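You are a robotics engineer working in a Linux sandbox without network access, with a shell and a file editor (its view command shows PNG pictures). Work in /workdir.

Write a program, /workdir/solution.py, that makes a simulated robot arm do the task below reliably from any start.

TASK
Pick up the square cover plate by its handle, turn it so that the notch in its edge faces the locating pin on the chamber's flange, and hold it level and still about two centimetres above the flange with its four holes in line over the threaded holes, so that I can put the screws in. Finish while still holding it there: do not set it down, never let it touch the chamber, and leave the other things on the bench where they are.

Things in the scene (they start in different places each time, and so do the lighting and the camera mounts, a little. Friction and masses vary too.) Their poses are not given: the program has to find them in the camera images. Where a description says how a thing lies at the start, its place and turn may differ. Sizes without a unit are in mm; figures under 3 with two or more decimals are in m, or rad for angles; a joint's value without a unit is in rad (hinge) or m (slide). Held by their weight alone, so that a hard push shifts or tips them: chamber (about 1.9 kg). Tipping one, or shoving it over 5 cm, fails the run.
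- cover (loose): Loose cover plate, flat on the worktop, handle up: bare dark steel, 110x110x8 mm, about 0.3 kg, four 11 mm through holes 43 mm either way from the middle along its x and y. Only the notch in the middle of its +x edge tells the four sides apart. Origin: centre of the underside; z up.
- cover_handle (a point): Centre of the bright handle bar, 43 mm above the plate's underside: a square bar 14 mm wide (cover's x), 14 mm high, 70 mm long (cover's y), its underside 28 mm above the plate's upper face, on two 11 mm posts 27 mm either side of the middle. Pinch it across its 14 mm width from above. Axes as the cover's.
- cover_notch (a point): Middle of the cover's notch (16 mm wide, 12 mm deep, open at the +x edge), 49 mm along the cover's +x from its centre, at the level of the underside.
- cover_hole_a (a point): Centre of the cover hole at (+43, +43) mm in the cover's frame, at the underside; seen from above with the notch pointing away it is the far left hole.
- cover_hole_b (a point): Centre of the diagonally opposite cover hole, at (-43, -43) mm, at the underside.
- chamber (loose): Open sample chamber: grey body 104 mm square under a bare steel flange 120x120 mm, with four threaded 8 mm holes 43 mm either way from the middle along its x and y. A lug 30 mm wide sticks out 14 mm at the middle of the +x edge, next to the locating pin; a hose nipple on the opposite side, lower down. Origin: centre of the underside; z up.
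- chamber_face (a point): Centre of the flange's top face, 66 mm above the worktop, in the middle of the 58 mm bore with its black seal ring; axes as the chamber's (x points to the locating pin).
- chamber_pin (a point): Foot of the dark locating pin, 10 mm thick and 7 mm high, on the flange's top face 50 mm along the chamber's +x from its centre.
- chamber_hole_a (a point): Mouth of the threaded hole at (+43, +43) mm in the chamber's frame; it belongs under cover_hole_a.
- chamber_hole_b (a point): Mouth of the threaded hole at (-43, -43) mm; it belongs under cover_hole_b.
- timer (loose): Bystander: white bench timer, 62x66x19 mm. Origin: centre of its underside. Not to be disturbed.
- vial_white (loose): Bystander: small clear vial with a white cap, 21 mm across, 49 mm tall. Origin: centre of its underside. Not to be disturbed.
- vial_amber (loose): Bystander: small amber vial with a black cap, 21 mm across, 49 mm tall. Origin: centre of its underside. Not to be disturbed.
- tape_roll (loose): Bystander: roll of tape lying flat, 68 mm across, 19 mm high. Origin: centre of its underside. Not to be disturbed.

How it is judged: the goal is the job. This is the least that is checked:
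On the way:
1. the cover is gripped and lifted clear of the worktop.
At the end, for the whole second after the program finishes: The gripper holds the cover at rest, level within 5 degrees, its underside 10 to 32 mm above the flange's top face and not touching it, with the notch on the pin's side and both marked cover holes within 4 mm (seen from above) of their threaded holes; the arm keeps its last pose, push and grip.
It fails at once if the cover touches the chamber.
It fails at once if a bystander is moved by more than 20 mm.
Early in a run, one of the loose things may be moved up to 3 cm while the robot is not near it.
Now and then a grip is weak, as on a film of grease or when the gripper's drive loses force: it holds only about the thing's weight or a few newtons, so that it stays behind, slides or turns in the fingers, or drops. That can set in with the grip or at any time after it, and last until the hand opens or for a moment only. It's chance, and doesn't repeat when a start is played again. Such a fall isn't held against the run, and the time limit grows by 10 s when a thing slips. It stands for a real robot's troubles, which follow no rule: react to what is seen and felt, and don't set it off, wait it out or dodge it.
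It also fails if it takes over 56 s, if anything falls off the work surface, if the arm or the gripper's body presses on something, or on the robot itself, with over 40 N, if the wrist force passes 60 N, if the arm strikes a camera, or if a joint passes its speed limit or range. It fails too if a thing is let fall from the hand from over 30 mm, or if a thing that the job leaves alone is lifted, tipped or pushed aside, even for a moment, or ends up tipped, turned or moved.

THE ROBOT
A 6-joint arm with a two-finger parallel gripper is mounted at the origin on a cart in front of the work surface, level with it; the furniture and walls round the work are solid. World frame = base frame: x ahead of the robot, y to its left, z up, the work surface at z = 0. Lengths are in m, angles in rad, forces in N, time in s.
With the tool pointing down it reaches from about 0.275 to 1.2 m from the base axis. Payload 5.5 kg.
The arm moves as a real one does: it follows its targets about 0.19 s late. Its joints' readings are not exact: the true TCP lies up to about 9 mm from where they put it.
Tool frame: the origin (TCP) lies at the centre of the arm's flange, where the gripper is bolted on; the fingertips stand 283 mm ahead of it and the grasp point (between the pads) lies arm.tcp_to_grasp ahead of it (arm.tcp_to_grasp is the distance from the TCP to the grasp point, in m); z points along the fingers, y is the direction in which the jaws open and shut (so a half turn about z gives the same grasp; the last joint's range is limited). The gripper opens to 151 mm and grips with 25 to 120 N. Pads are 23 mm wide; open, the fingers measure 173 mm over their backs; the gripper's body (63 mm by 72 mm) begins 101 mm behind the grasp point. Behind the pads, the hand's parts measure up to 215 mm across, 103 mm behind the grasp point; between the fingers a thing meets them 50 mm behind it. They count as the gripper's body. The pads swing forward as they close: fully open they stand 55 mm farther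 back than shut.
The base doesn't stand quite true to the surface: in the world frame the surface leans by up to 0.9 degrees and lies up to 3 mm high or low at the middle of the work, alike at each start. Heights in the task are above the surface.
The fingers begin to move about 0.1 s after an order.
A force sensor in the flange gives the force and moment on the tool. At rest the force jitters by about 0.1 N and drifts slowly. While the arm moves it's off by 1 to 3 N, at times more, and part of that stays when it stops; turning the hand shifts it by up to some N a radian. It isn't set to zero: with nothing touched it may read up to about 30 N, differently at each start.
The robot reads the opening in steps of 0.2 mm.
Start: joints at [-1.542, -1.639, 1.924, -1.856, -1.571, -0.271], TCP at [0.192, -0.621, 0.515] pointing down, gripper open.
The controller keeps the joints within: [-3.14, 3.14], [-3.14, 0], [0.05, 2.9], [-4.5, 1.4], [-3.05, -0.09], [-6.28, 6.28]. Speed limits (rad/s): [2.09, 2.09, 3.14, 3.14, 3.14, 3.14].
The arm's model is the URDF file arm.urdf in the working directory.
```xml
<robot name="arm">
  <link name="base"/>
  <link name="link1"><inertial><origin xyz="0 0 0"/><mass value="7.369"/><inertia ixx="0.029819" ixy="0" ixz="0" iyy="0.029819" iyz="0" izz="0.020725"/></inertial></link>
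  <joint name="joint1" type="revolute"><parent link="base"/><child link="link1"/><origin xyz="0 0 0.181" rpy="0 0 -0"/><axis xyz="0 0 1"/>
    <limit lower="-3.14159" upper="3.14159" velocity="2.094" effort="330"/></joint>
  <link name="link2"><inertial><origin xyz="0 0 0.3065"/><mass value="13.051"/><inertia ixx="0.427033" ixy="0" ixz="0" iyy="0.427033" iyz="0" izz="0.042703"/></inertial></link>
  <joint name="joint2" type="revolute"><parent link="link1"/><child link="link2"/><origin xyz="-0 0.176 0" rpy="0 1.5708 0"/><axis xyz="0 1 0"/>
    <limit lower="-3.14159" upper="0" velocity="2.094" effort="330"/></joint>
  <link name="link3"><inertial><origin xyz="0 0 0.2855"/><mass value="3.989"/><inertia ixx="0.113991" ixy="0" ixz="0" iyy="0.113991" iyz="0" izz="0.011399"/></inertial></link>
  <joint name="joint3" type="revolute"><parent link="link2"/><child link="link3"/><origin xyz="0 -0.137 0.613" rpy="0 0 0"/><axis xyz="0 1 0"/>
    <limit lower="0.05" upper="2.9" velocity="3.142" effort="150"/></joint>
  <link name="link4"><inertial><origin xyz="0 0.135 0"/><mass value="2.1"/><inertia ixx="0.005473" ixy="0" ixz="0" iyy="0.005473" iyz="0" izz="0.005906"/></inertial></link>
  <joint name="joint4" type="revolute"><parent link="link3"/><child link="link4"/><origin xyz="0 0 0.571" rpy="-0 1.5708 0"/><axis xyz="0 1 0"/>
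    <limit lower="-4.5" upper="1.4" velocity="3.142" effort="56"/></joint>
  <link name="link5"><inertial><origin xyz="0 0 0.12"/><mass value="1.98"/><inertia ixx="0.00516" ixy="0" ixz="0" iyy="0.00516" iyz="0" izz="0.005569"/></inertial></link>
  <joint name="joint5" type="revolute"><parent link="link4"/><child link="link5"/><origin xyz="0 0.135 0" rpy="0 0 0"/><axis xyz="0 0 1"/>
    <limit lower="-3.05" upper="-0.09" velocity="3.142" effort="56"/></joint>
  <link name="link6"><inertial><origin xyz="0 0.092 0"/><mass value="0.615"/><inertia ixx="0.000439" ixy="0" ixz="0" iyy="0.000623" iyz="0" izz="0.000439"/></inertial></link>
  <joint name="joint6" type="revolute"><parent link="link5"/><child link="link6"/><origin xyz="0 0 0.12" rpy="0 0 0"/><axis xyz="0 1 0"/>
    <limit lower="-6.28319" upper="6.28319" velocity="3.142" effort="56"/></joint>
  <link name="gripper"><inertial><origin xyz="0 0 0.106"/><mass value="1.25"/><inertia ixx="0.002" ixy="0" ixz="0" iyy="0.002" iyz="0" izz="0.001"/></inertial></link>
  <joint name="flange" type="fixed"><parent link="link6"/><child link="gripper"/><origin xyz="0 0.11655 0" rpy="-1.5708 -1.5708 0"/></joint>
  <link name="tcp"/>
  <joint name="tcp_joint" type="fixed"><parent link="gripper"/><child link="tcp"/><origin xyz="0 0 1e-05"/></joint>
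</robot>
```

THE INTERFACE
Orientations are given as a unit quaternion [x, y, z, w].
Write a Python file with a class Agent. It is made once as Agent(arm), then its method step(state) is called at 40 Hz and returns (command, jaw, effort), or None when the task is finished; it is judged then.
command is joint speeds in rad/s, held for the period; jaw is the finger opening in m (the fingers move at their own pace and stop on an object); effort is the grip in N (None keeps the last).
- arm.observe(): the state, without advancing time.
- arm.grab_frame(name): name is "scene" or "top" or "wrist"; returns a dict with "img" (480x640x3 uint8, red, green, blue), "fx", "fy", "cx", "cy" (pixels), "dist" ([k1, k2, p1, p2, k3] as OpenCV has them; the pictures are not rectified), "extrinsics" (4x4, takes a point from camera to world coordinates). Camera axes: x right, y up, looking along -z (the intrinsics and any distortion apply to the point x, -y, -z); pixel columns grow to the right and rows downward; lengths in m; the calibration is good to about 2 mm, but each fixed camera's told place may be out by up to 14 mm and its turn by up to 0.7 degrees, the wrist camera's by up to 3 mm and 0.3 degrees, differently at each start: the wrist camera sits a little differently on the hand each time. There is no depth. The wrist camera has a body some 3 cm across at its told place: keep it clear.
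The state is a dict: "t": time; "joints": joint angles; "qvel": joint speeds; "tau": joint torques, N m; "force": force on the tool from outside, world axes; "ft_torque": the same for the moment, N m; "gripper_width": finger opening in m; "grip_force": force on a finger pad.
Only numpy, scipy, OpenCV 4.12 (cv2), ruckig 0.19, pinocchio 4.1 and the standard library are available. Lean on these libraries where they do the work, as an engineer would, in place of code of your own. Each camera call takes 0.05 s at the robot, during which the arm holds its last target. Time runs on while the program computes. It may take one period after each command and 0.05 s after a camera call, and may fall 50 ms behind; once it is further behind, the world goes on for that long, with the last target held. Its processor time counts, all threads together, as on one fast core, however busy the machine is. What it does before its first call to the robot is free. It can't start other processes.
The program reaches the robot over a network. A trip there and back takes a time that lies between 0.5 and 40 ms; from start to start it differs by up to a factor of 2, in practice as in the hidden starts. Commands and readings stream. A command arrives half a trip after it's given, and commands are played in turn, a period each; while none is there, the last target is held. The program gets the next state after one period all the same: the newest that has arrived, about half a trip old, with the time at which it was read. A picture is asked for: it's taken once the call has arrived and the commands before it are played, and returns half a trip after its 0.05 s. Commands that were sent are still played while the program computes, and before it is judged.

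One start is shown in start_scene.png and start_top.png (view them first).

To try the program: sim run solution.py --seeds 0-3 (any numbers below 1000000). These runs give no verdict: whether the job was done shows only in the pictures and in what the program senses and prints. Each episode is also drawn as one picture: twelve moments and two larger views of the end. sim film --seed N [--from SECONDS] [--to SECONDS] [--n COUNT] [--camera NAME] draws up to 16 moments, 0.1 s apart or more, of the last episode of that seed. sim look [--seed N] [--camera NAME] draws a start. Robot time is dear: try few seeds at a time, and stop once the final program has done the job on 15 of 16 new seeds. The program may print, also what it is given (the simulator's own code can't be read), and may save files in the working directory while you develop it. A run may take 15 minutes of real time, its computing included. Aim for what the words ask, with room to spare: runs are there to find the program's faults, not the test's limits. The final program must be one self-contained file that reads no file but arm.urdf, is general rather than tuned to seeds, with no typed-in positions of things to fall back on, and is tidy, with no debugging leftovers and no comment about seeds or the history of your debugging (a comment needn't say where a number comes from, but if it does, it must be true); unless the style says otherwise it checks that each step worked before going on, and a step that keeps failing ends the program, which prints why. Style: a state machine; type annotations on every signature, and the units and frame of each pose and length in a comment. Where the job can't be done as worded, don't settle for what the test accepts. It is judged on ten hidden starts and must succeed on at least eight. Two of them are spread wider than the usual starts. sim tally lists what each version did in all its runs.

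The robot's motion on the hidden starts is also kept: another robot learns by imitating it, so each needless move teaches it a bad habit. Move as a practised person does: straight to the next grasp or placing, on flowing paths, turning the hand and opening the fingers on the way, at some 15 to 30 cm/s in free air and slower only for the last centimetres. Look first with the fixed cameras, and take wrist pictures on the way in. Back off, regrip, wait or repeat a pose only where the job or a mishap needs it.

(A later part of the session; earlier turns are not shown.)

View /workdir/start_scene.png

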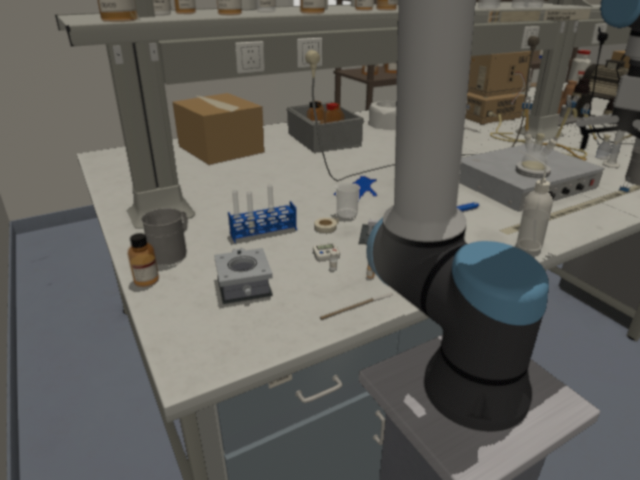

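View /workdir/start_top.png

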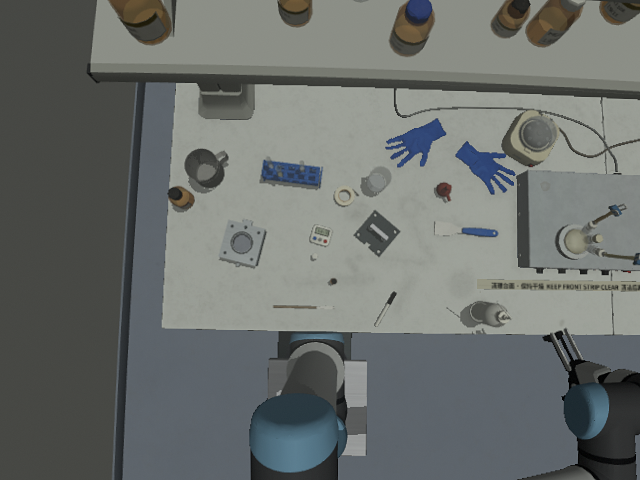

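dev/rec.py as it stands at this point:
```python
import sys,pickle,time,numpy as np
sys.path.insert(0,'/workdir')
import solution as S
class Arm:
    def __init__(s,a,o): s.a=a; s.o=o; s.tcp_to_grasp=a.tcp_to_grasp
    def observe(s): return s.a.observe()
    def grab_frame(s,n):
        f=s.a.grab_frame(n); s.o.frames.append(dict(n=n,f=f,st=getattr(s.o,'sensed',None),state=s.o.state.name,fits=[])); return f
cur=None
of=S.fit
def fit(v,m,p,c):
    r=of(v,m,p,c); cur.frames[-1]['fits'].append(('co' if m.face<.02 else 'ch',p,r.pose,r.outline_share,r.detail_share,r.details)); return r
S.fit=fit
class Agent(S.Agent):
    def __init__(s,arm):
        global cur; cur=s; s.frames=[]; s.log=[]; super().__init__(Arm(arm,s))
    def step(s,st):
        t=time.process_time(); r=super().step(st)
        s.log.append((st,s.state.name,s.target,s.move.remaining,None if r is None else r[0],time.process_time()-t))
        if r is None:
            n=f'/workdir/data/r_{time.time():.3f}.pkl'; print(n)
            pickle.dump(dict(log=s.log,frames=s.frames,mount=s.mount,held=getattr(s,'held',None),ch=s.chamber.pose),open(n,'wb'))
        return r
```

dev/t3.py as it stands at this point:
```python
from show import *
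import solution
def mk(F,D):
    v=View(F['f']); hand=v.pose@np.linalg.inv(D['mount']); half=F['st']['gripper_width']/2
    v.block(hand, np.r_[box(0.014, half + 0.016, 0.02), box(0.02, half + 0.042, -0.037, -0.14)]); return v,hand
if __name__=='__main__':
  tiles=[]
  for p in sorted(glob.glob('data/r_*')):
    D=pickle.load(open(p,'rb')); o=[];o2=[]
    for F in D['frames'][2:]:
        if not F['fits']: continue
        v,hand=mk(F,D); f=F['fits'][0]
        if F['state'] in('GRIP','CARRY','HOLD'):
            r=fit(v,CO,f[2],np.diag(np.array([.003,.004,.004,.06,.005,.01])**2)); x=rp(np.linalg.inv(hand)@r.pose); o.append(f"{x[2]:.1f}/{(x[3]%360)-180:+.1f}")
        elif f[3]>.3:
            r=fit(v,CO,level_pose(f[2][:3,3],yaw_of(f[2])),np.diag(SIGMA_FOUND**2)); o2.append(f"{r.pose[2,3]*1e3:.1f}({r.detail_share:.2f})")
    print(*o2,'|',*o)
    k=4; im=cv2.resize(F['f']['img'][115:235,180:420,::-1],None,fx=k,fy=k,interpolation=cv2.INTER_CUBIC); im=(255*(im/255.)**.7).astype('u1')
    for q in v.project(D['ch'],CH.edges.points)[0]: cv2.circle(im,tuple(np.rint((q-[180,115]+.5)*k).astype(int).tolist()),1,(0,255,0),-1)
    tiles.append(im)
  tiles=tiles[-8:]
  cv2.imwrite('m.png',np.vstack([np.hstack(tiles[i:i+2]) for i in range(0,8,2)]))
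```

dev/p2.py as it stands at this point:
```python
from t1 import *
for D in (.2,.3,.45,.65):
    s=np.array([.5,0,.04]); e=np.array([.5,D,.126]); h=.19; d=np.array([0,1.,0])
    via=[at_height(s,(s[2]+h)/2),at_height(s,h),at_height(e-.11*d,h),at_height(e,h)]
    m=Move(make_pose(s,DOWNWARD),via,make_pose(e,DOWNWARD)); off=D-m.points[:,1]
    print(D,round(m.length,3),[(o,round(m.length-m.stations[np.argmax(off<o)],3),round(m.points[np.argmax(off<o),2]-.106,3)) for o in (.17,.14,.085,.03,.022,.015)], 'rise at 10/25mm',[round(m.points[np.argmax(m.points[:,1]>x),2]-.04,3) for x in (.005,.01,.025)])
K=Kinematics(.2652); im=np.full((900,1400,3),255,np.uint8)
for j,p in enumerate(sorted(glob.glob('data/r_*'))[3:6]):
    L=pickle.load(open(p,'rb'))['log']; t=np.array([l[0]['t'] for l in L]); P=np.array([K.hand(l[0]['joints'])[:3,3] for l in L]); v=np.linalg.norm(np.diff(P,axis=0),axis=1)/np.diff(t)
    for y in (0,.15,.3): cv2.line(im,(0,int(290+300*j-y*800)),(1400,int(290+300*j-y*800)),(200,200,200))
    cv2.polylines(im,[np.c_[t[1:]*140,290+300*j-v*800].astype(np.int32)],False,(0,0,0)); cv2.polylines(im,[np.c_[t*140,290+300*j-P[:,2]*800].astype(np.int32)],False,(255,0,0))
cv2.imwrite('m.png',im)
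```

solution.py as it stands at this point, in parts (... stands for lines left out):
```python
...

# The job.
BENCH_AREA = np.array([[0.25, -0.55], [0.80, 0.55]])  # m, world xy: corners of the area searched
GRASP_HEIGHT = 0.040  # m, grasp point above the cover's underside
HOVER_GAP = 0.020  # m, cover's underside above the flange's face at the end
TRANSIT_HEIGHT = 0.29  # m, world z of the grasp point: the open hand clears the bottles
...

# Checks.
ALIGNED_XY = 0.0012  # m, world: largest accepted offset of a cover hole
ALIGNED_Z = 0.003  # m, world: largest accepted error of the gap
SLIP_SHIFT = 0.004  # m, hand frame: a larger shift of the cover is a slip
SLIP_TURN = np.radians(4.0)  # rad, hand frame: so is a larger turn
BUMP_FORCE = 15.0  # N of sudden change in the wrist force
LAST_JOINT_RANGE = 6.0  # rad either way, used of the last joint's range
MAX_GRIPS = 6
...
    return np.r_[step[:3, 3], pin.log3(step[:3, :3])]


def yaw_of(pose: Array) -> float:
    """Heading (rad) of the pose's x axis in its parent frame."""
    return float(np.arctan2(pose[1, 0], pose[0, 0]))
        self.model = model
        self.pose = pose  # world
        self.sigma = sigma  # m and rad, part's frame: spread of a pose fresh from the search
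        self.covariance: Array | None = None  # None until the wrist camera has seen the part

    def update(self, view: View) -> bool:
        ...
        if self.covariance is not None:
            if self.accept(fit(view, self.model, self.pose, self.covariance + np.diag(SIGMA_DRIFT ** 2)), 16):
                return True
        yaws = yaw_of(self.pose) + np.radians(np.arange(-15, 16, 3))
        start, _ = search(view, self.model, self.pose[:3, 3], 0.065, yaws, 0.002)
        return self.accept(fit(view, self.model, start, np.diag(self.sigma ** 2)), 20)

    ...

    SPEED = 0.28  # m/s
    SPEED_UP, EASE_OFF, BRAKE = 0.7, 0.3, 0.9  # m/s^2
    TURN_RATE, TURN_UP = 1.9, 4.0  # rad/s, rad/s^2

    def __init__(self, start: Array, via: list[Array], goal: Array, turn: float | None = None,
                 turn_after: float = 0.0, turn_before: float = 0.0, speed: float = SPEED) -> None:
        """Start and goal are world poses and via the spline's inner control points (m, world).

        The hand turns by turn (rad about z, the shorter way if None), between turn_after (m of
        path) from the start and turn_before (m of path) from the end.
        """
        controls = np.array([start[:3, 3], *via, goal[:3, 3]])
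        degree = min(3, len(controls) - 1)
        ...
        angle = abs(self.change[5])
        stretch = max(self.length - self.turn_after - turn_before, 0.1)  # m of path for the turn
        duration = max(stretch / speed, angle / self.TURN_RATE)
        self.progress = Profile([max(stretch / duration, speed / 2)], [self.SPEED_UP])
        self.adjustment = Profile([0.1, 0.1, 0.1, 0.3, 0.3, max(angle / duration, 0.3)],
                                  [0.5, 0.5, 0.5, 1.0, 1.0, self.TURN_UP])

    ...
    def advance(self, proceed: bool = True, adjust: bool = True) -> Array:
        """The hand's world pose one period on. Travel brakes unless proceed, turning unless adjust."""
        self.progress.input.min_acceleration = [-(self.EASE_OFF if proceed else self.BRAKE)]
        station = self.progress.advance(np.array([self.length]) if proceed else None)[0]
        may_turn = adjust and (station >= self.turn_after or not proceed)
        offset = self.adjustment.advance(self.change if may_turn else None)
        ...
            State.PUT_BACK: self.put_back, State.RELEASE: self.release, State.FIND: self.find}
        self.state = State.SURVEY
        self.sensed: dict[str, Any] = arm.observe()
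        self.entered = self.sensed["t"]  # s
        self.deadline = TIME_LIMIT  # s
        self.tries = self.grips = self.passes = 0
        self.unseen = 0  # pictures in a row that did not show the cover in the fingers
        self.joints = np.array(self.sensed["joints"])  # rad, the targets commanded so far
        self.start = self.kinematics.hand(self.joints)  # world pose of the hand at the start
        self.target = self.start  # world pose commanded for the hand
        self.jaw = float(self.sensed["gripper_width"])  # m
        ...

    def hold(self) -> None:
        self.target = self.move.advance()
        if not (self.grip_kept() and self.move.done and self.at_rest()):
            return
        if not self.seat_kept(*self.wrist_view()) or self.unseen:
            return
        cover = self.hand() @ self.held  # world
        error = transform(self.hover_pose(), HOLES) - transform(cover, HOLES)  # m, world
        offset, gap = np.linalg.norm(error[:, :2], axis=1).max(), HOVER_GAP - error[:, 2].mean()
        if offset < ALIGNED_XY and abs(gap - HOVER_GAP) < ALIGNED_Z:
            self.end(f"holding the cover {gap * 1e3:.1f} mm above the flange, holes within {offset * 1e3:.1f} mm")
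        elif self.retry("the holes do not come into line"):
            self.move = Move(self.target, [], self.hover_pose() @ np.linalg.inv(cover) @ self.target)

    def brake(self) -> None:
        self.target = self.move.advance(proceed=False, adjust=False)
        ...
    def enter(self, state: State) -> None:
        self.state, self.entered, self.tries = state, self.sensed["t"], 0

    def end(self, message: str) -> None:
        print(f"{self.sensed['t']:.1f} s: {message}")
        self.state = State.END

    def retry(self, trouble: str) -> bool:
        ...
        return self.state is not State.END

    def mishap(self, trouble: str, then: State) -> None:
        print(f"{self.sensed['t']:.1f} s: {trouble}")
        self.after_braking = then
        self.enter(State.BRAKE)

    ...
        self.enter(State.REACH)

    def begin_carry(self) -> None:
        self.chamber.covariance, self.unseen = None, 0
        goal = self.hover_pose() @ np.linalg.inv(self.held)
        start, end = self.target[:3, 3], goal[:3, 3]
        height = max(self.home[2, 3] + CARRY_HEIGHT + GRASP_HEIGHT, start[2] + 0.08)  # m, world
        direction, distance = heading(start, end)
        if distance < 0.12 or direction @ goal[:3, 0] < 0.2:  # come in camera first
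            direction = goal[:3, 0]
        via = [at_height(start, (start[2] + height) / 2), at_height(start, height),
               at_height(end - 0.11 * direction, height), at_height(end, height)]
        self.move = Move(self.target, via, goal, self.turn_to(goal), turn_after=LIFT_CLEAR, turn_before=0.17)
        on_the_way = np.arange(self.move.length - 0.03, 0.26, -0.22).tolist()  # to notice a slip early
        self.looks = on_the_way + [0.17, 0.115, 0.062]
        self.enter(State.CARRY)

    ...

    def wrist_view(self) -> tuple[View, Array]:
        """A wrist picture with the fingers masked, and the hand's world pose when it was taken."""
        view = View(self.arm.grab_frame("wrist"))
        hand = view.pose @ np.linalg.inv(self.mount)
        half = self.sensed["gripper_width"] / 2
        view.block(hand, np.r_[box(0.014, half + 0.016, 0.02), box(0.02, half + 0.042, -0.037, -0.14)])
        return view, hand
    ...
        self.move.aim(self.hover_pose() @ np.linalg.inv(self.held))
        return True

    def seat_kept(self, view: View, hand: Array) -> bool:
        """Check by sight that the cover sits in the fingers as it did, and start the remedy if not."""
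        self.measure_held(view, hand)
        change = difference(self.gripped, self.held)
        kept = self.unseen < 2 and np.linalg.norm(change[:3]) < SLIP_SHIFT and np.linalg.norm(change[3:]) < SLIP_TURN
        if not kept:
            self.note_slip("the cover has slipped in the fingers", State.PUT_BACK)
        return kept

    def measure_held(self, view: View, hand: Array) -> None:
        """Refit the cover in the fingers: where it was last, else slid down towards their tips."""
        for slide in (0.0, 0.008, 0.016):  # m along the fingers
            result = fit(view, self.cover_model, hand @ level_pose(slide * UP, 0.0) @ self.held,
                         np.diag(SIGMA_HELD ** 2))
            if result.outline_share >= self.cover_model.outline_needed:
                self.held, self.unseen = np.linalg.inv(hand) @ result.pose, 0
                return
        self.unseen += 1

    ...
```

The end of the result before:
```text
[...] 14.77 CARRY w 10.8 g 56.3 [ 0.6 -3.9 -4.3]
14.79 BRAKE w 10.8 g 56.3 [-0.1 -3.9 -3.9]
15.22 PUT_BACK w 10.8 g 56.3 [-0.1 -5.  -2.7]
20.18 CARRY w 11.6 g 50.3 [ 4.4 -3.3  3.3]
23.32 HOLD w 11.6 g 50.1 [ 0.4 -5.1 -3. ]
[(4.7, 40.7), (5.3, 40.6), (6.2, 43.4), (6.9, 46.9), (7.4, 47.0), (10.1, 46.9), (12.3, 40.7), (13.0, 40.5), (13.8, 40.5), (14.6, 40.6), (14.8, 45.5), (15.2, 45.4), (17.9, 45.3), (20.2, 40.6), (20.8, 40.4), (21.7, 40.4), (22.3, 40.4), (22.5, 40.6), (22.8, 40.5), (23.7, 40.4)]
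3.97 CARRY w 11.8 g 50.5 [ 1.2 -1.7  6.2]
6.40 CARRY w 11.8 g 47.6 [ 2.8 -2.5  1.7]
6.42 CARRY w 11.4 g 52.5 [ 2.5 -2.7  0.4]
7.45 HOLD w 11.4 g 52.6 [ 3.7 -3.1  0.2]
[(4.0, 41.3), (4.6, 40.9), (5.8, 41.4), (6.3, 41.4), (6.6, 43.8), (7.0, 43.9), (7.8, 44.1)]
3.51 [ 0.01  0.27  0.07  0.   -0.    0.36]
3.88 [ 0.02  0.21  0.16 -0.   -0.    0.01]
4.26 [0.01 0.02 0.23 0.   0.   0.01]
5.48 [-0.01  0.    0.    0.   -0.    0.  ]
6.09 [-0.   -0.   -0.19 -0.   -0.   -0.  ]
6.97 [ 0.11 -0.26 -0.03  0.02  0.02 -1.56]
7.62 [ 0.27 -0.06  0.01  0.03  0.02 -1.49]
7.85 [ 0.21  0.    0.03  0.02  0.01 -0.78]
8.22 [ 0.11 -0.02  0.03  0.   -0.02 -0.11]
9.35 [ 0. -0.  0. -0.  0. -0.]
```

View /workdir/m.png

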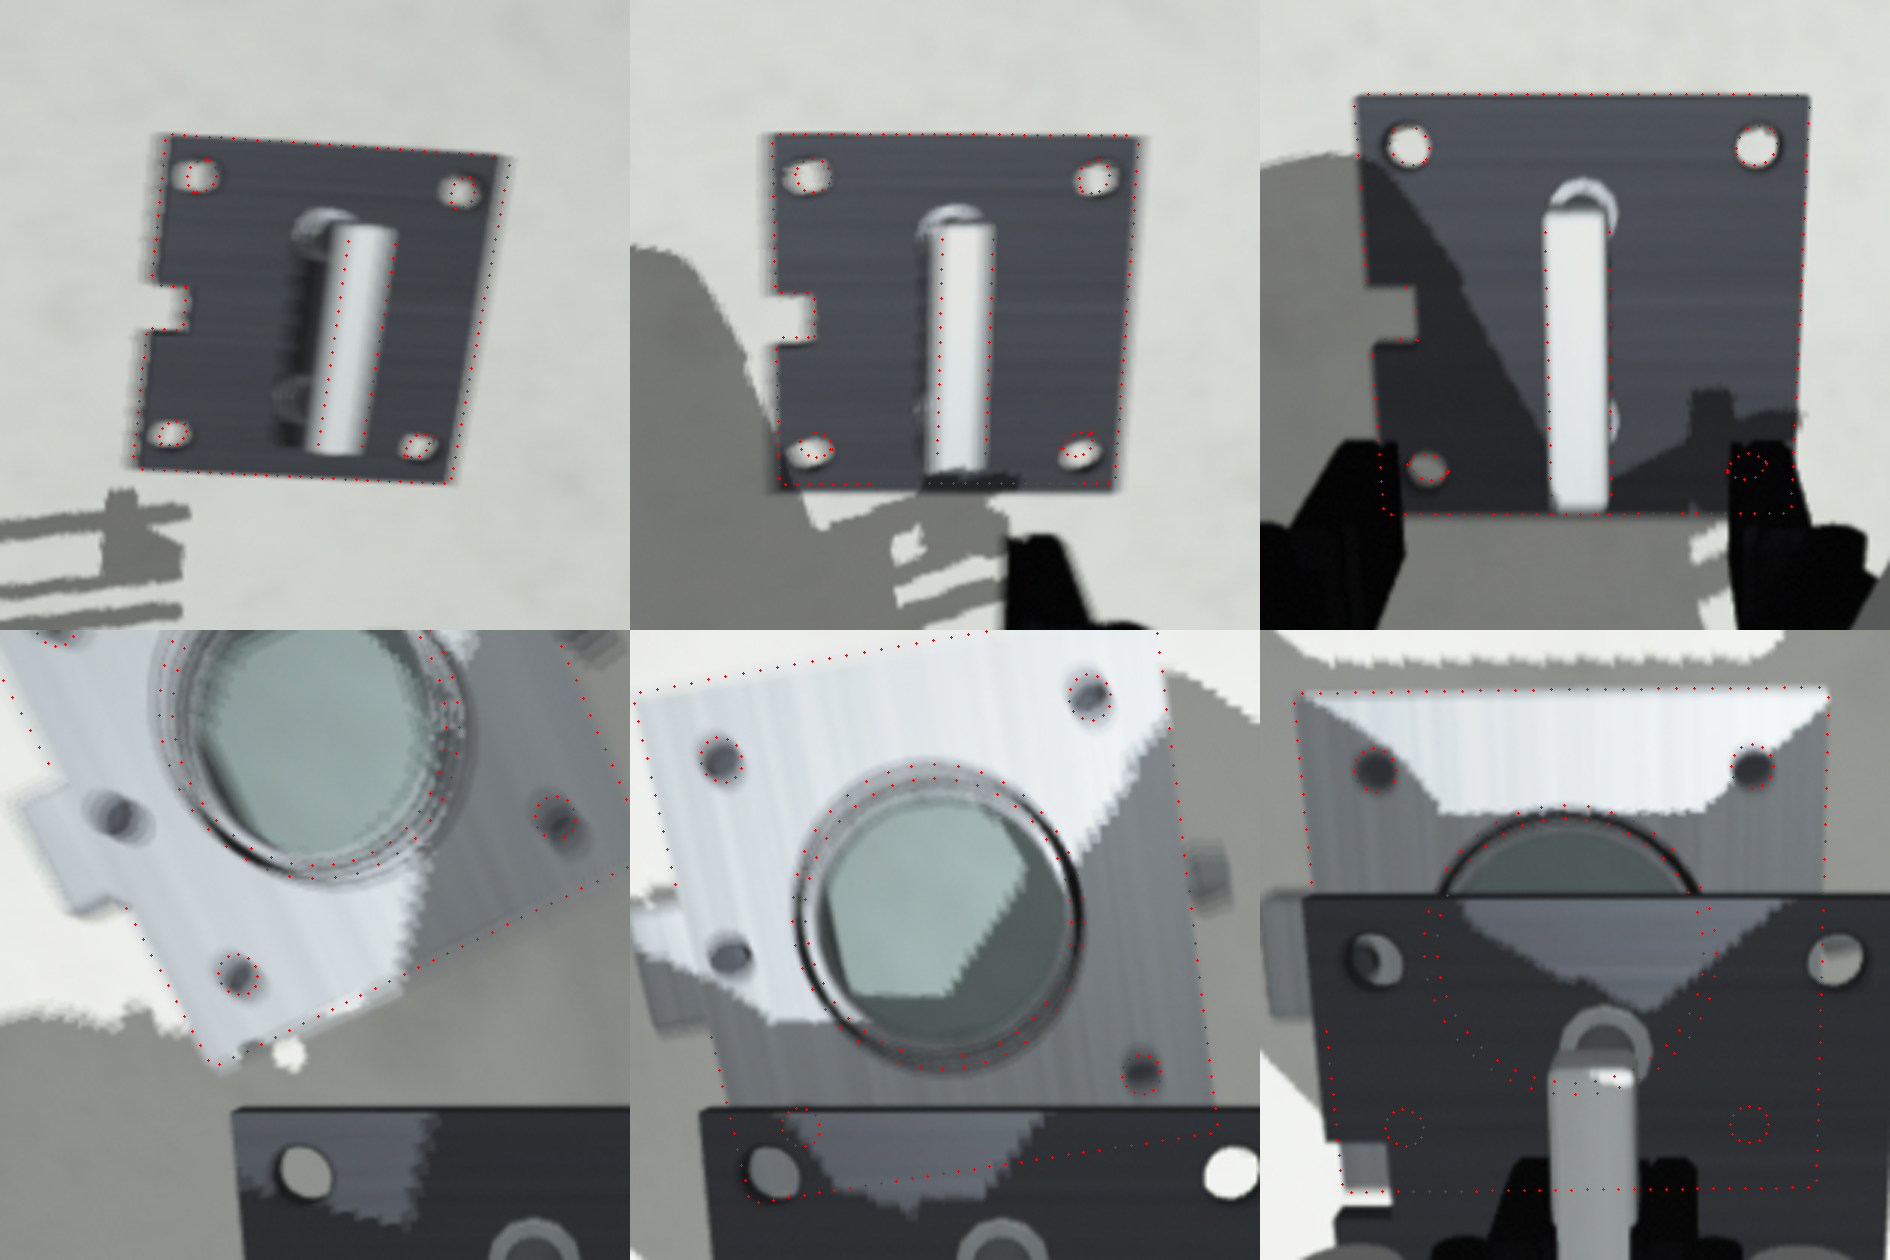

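```bash
cd /workdir; python3 - <<'E'
s=open('solution.py').read()
def R(a,b):
    global s
    assert s.count(a)==1,(s.count(a),a); s=s.replace(a,b)
R("GRASP_HEIGHT = 0.040","GRASP_HEIGHT = 0.039")
R('''SLIP_SHIFT = 0.004  # m, hand frame: a larger shift of the cover is a slip
SLIP_TURN = np.radians(4.0)  # rad, hand frame: so is a larger turn
''','''SLIP_STEP = (0.0013, np.radians(2.5))  # m, rad in the hand: more from one picture to the next is a slip
SLIP_TOTAL = (0.011, np.radians(8.0))  # m, rad in the hand: more since the grip calls for a new grip
''')
R('''def yaw_of(''','''def within(start: Array, end: Array, limits: tuple[float, float]) -> bool:
    """Whether two poses in one frame differ by less than a shift (m) and a turn (rad)."""
    return bool(np.all(np.linalg.norm(difference(start, end).reshape(2, 3), axis=1) < limits))


def yaw_of(''')
a=s.index("    def seat_kept"); b=s.index("    def measure_held")
s=s[:a]+'''    def seat_kept(self, view: View, hand: Array) -> bool:
        """Check by sight that the cover sits safely in the fingers, and start the remedy if not.

        A short slide that has stopped is only allowed for in the goal.
        """
        before = self.held
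        self.measure_held(view, hand)
        self.sliding = 0 if within(before, self.held, SLIP_STEP) else self.sliding + 1
        kept = self.unseen < 2 and self.sliding < 3 and within(self.gripped, self.held, SLIP_TOTAL)
        if not kept:
            self.note_slip("the cover is slipping out of the fingers", State.PUT_BACK)
        elif self.sliding:
            shift = np.linalg.norm(difference(before, self.held)[:3])  # m
            self.say(f"the cover has shifted {shift * 1e3:.1f} mm in the fingers")
        return kept

'''+s[b:]
R('''        if not (self.grip_kept() and self.move.done and self.at_rest()):
            return
        if not self.seat_kept(*self.wrist_view()) or self.unseen:
            return
''','''        if not (self.grip_kept() and self.move.done and self.at_rest()):
            return
        if self.sliding and self.sensed["t"] < self.last_look + 0.5:  # too soon to tell if it has stopped
            return
        if not self.seat_kept(*self.wrist_view()) or self.unseen:
            return
''')
R('''        if offset < ALIGNED_XY and abs(gap - HOVER_GAP) < ALIGNED_Z:
            self.end(f"holding the cover {gap * 1e3:.1f} mm above the flange, holes within {offset * 1e3:.1f} mm")
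        elif self.retry("the holes do not come into line"):
            self.move = Move(self.target, [], self.hover_pose() @ np.linalg.inv(cover) @ self.target)
''','''        if offset > ALIGNED_XY or np.abs(error[:, 2]).max() > ALIGNED_Z:
            if self.retry("the holes do not come into line"):
                self.move = Move(self.target, [], self.hover_pose() @ np.linalg.inv(cover) @ self.target)
        elif not self.sliding:
            self.end(f"holding the cover {gap * 1e3:.1f} mm above the flange, holes within {offset * 1e3:.1f} mm")
''')
R("largest accepted error of the gap","largest accepted error of its height")
R('''        view = View(self.arm.grab_frame("wrist"))
''','''        view = View(self.arm.grab_frame("wrist"))
        self.last_look = self.sensed["t"]
''')
R('self.entered = self.sensed["t"]  # s','self.entered = self.last_look = self.sensed["t"]  # s')
R("        self.unseen = 0  # pictures in a row that did not show the cover in the fingers\n","        self.unseen = 0  # pictures in a row that did not show the cover in the fingers\n        self.sliding = 0  # pictures in a row that showed it shifted\n")
R("self.chamber.covariance, self.unseen = None, 0","self.chamber.covariance = None\n        self.unseen = self.sliding = 0")
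R('''    def end(self, message: str) -> None:
        print(f"{self.sensed['t']:.1f} s: {message}")
''','''    def say(self, message: str) -> None:
        print(f"{self.sensed['t']:.1f} s: {message}")

    def end(self, message: str) -> None:
        self.say(message)
''')
R('''        print(f"{self.sensed['t']:.1f} s: {trouble}")
''','''        self.say(trouble)
''')
R('''        yaws = yaw_of(self.pose) + np.radians(np.arange(-15, 16, 3))
''','''        self.covariance = None
        yaws = yaw_of(self.pose) + np.radians(np.arange(-15, 16, 3))
''')
R("# None until the wrist camera has seen the part","# None unless the last wrist picture showed the part")
R("turn_before: float = 0.0, speed: float = SPEED) -> None:","turn_before: float = 0.0, speed: float = SPEED,\n                 final_speed: float = SPEED) -> None:")
R('''        path) from the start and turn_before (m of path) from the end.
''','''        path) from the start and turn_before (m of path) from the end. It travels at speed (m/s),
        and at final_speed (m/s) at most over the last FINAL_LENGTH.
''')
R("    TURN_RATE, TURN_UP","    FINAL_LENGTH = 0.055  # m\n    TURN_RATE, TURN_UP")
R('''        self.progress = Profile([max(stretch / duration, speed / 2)], [self.SPEED_UP])
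''','''        cruise = max(stretch / duration, speed / 2)  # m/s, lower where the turn needs the time
        self.final_speed = min(final_speed, cruise)
        self.slow_from = self.FINAL_LENGTH + (cruise ** 2 - self.final_speed ** 2) / (2 * self.EASE_OFF)  # m left
        self.progress = Profile([cruise], [self.SPEED_UP])
''')
R('''        station = self.progress.advance(''','''        if self.remaining < self.slow_from:
            self.progress.input.max_velocity = [self.final_speed]
        station = self.progress.advance(''')
R('''        if distance < 0.12 or direction @ goal[:3, 0] < 0.2:  # come in camera first
            direction = goal[:3, 0]
''','''        front = goal[:3, 0]  # come in camera first, with the flange in view ahead of the cover
        direction = heading(-front, direction)[0] if distance > 0.12 and direction @ front > 0 else front
''')
R('''        self.move = Move(self.target, via, goal, self.turn_to(goal), turn_after=LIFT_CLEAR, turn_before=0.17)
''','''        self.move = Move(self.target, via, goal, self.turn_to(goal), turn_after=LIFT_CLEAR, turn_before=0.17,
                         final_speed=0.08)  # slow enough for the last picture to be sharp
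''')
R("[0.17, 0.115, 0.062]","[0.17, 0.11, 0.056]")
open('solution.py','w').write(s)
E
sim run dev/rec.py --seeds 26 | grep -v drawn; sim run dev/rec.py --seeds 30-32 | grep -v drawn; python3 dev/show.py -4 -3 -2 -1 | grep -v "CARRY  co"; python3 dev/t3.py | tail -4; sed -i 's/\[3:6\]/[-3:]/' dev/p2.py; cp m.png m2.png; python3 dev/p2.py >/dev/null
```

View /workdir/m2.png

View /workdir/m.png

```text
seed 26: ran (10.65 s)
  peaks (forces smoothed over 0.04 s; joint_speed as a share of its limit): {'wrist_N': 14.02, 'joint_speed': 0.69}
  printed:
    9.3 s: holding the cover 19.8 mm above the flange, holes within 0.3 mm
    /workdir/data/r_1799222846.113.pkl
1 run
seed 30: ran (11.02 s)
  peaks (forces smoothed over 0.04 s; joint_speed as a share of its limit): {'wrist_N': 15.01, 'joint_speed': 0.42}
  printed:
    7.9 s: the grip has gone weak
    8.1 s: the cover has shifted 5.8 mm in the fingers
    9.7 s: holding the cover 19.8 mm above the flange, holes within 0.1 mm
    /workdir/data/r_1799222898.224.pkl
seed 31: ran (11.42 s)
  peaks (forces smoothed over 0.04 s; joint_speed as a share of its limit): {'wrist_N': 16.1, 'joint_speed': 0.77}
  printed:
    4.0 s: the grip has gone weak
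    4.5 s: the cover is out of the fingers
    10.1 s: holding the cover 19.8 mm above the flange, holes within 0.4 mm
    /workdir/data/r_1799222928.913.pkl
seed 32: ran (14.03 s)
  peaks (forces smoothed over 0.04 s; joint_speed as a share of its limit): {'wrist_N': 12.32, 'joint_speed': 0.48}
  printed:
    12.7 s: holding the cover 20.1 mm above the flange, holes within 0.2 mm
    /workdir/data/r_1799222923.138.pkl
3 run
data/r_1799222846.113.pkl
[('REACH', 0.05), ('GRIP', 4.78), ('CARRY', 5.21), ('HOLD', 8.9), ('END', 9.3)] cpu [0.043 0.049 0.065 0.228]
  3.53 REACH  co 0.63 0.50  48 [ 436.8  279.4    2.1    0.4   -2.6 -104.9] 
  3.86 REACH  co 0.69 0.56  48 [ 435.   279.1    0.8    0.6   -2.4 -104.5] 
  4.23 REACH  co 0.78 0.83  24 [ 433.7  278.2    1.4    0.6   -2.3 -104.5] 
  5.21 GRIP   co 0.94 0.92  24 [   0.3   -0.2   36.7 -179.4    2.3  -89.6] held
  7.34 CARRY  ch 0.23 0.59  83 [ 473.4 -177.1    4.6    0.2   -0.1   13.4] 
  7.62 CARRY  ch 0.47 0.76 108 [ 469.4 -176.2    9.2    0.1    0.2   11.7] 
  8.22 CARRY  ch 0.98 1.00  36 [ 469.1 -175.2    9.     0.1    0.2   11.6] 
  9.30 HOLD   co 0.91 1.00  24 [   0.3   -0.1   36.4 -179.2    1.9  -89.6] held
data/r_1799222898.224.pkl
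[('REACH', 0.05), ('GRIP', 4.44), ('CARRY', 4.87), ('BRAKE', 7.86), ('CARRY', 8.11), ('HOLD', 8.54), ('END', 9.67)] cpu [0.036 0.037 0.043 0.262]
  3.18 REACH  co 0.87 0.75  48 [513.6 171.5  -1.   -0.2   0.5 103.5] 
  3.56 REACH  co 0.69 0.60  48 [513.5 170.7  -2.1  -0.3   0.1 103.6] 
  3.89 REACH  co 0.96 0.88  24 [512.4 168.6   1.5  -0.6   0.1 103.5] 
  4.87 GRIP   co 0.97 1.00  24 [ -1.3   0.9  37.2 179.4  -0.1 -89.9] held
  6.60 CARRY  ch 0.37 0.54 120 [412.1 -89.1   4.6  -0.1  -0.2   3. ] 
  6.91 CARRY  ch 0.40 0.70  60 [414.3 -88.9   3.5  -0.    0.1   4.3] 
  7.43 CARRY  ch 0.90 0.96  23 [415.4 -87.5   5.3  -0.2  -0.2   4.7] 
  8.11 BRAKE  co 0.97 1.00  24 [415.6 -86.4 101.   -0.2  -0.    4.8] 
  8.89 HOLD   co 0.94 0.92  24 [ -0.7   0.5  43.6 178.6   0.  -90. ] held
  9.67 HOLD   co 0.94 1.00  24 [ -0.6   0.5  43.6 178.3   0.  -90. ] held
data/r_1799222923.138.pkl
[('REACH', 0.05), ('GRIP', 3.49), ('CARRY', 3.92), ('HOLD', 12.3), ('END', 12.68)] cpu [0.063 0.071 0.09  0.233]
  2.16 REACH  co 0.73 0.48  48 [ 507.1 -281.6   -3.9    0.     0.8   26.3] 
  2.53 REACH  co 0.85 0.96  24 [ 505.  -282.     1.     0.1    0.5   25.5] 
  2.91 REACH  co 0.90 1.00  24 [ 503.4 -282.7    5.5    0.1    0.5   25. ] 
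  3.92 GRIP   co 0.97 1.00  24 [  1.    0.2  36.4 179.9  -0.4  90.2] held
  6.83 CARRY  ch 0.50 0.68 128 [523.1 343.6   5.8  -0.   -0.  -11.1] 
  7.08 CARRY  ch 0.59 0.76  66 [522.8 344.8   5.3  -0.1  -0.2 -11. ] 
  7.43 CARRY  ch 0.81 0.30  27 [522.5 345.    5.2  -0.1  -0.2 -10.8] 
  7.43 CARRY  ch 0.81 0.33  27 [522.7 344.9   4.5  -0.   -0.  -10.5] 
  8.76 CARRY  ch 0.54 0.60  58 [521.6 341.7   6.1  -0.    0.  -11.6] 
  9.09 CARRY  ch 0.76 0.97  58 [522.4 344.2   4.7  -0.   -0.  -11.3] 
  9.52 CARRY  ch 0.93 1.00  14 [521.8 343.4   4.   -0.   -0.  -11.1] 
  9.52 CARRY  ch 0.93 1.00  14 [522.  343.4   3.8   0.   -0.  -10.9] 
  10.94 CARRY  ch 0.51 0.70  54 [522.  341.4   6.5  -0.   -0.1 -10.9] 
  11.25 CARRY  ch 0.69 0.98  62 [522.6 344.4   5.1  -0.   -0.  -11. ] 
  11.68 CARRY  ch 0.90 1.00  18 [522.  343.5   4.2  -0.   -0.1 -10.9] 
  12.68 HOLD   co 0.94 0.96  24 [  0.9   0.3  35.7 179.2  -0.1  90.3] held
data/r_1799222928.913.pkl
[('REACH', 0.05), ('GRIP', 3.34), ('CARRY', 3.77), ('BRAKE', 4.02), ('PUT_BACK', 4.44), ('BRAKE', 4.52), ('RELEASE', 4.54), ('FIND', 5.04), ('REACH', 5.07), ('GRIP', 5.72), ('CARRY', 6.15), ('HOLD', 9.69), ('END', 10.07)] cpu [0.044 0.045 0.054 0.187]
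  2.46 REACH  co 0.85 0.79  33 [ 506.8 -238.1    9.4    0.3    0.1  146.2] 
  2.78 REACH  co 0.84 0.79  24 [ 506.9 -237.8    9.     0.5    0.2  146.1] 
  3.77 GRIP   co 0.91 0.88  24 [  -0.2    2.8   40.7 -179.5   -0.2   90.1] held
  4.44 BRAKE  co 0.87 0.92  24 [ 504.4 -236.1    9.4    0.3    0.3  146. ] 
  5.07 FIND   co 0.87 0.83  24 [ 504.6 -236.1    8.4    1.1    0.7  145.9] 
  6.15 GRIP   co 0.91 0.83  24 [  -0.1    2.8   40.2 -179.1   -0.7   90.3] held
  8.36 CARRY  ch 0.63 1.00 116 [543.4 213.1   6.    0.   -0.2  -2.2] 
  8.68 CARRY  ch 0.61 1.00  84 [544.4 212.7   5.7  -0.1  -0.3  -2.2] 
  9.07 CARRY  ch 0.80 0.97  37 [544.3 212.9   5.9  -0.1  -0.3  -2.3] 
  10.07 HOLD   co 0.91 0.83  24 [  -0.2    2.8   40.4 -179.5   -0.6   90.4] held
2.4(0.56) -5.4(0.48) 1.5(0.83) | 36.3/+1.1 36.4/+1.1 36.2/+1.4 36.3/+1.3 36.5/+0.9 36.3/+1.1 36.5/+0.6
-1.0(0.71) -1.5(0.60) 2.1(0.88) 100.9(1.00) | 37.2/-0.6 37.1/-0.4 37.2/-0.4 37.3/-0.6 37.5/-0.7 43.9/-1.9 43.7/-1.9
-4.4(0.50) 2.9(0.96) 6.7(1.00) | 35.9/-1.0 35.9/-1.1 36.0/-1.0 35.9/-1.0 36.0/-1.0 35.9/-1.0 35.9/-1.0 36.0/-1.0 36.0/-1.1 35.9/-1.0 36.1/-0.8 36.0/-1.0 35.8/-1.0 35.7/-0.8
9.9(0.82) 8.9(0.79) 8.4(0.88) 9.0(0.83) | 40.7/+0.4 40.3/+0.9 40.4/+0.4 40.5/+0.3 40.3/-0.1 40.4/+0.0 40.4/+0.1 40.5/+0.8
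```

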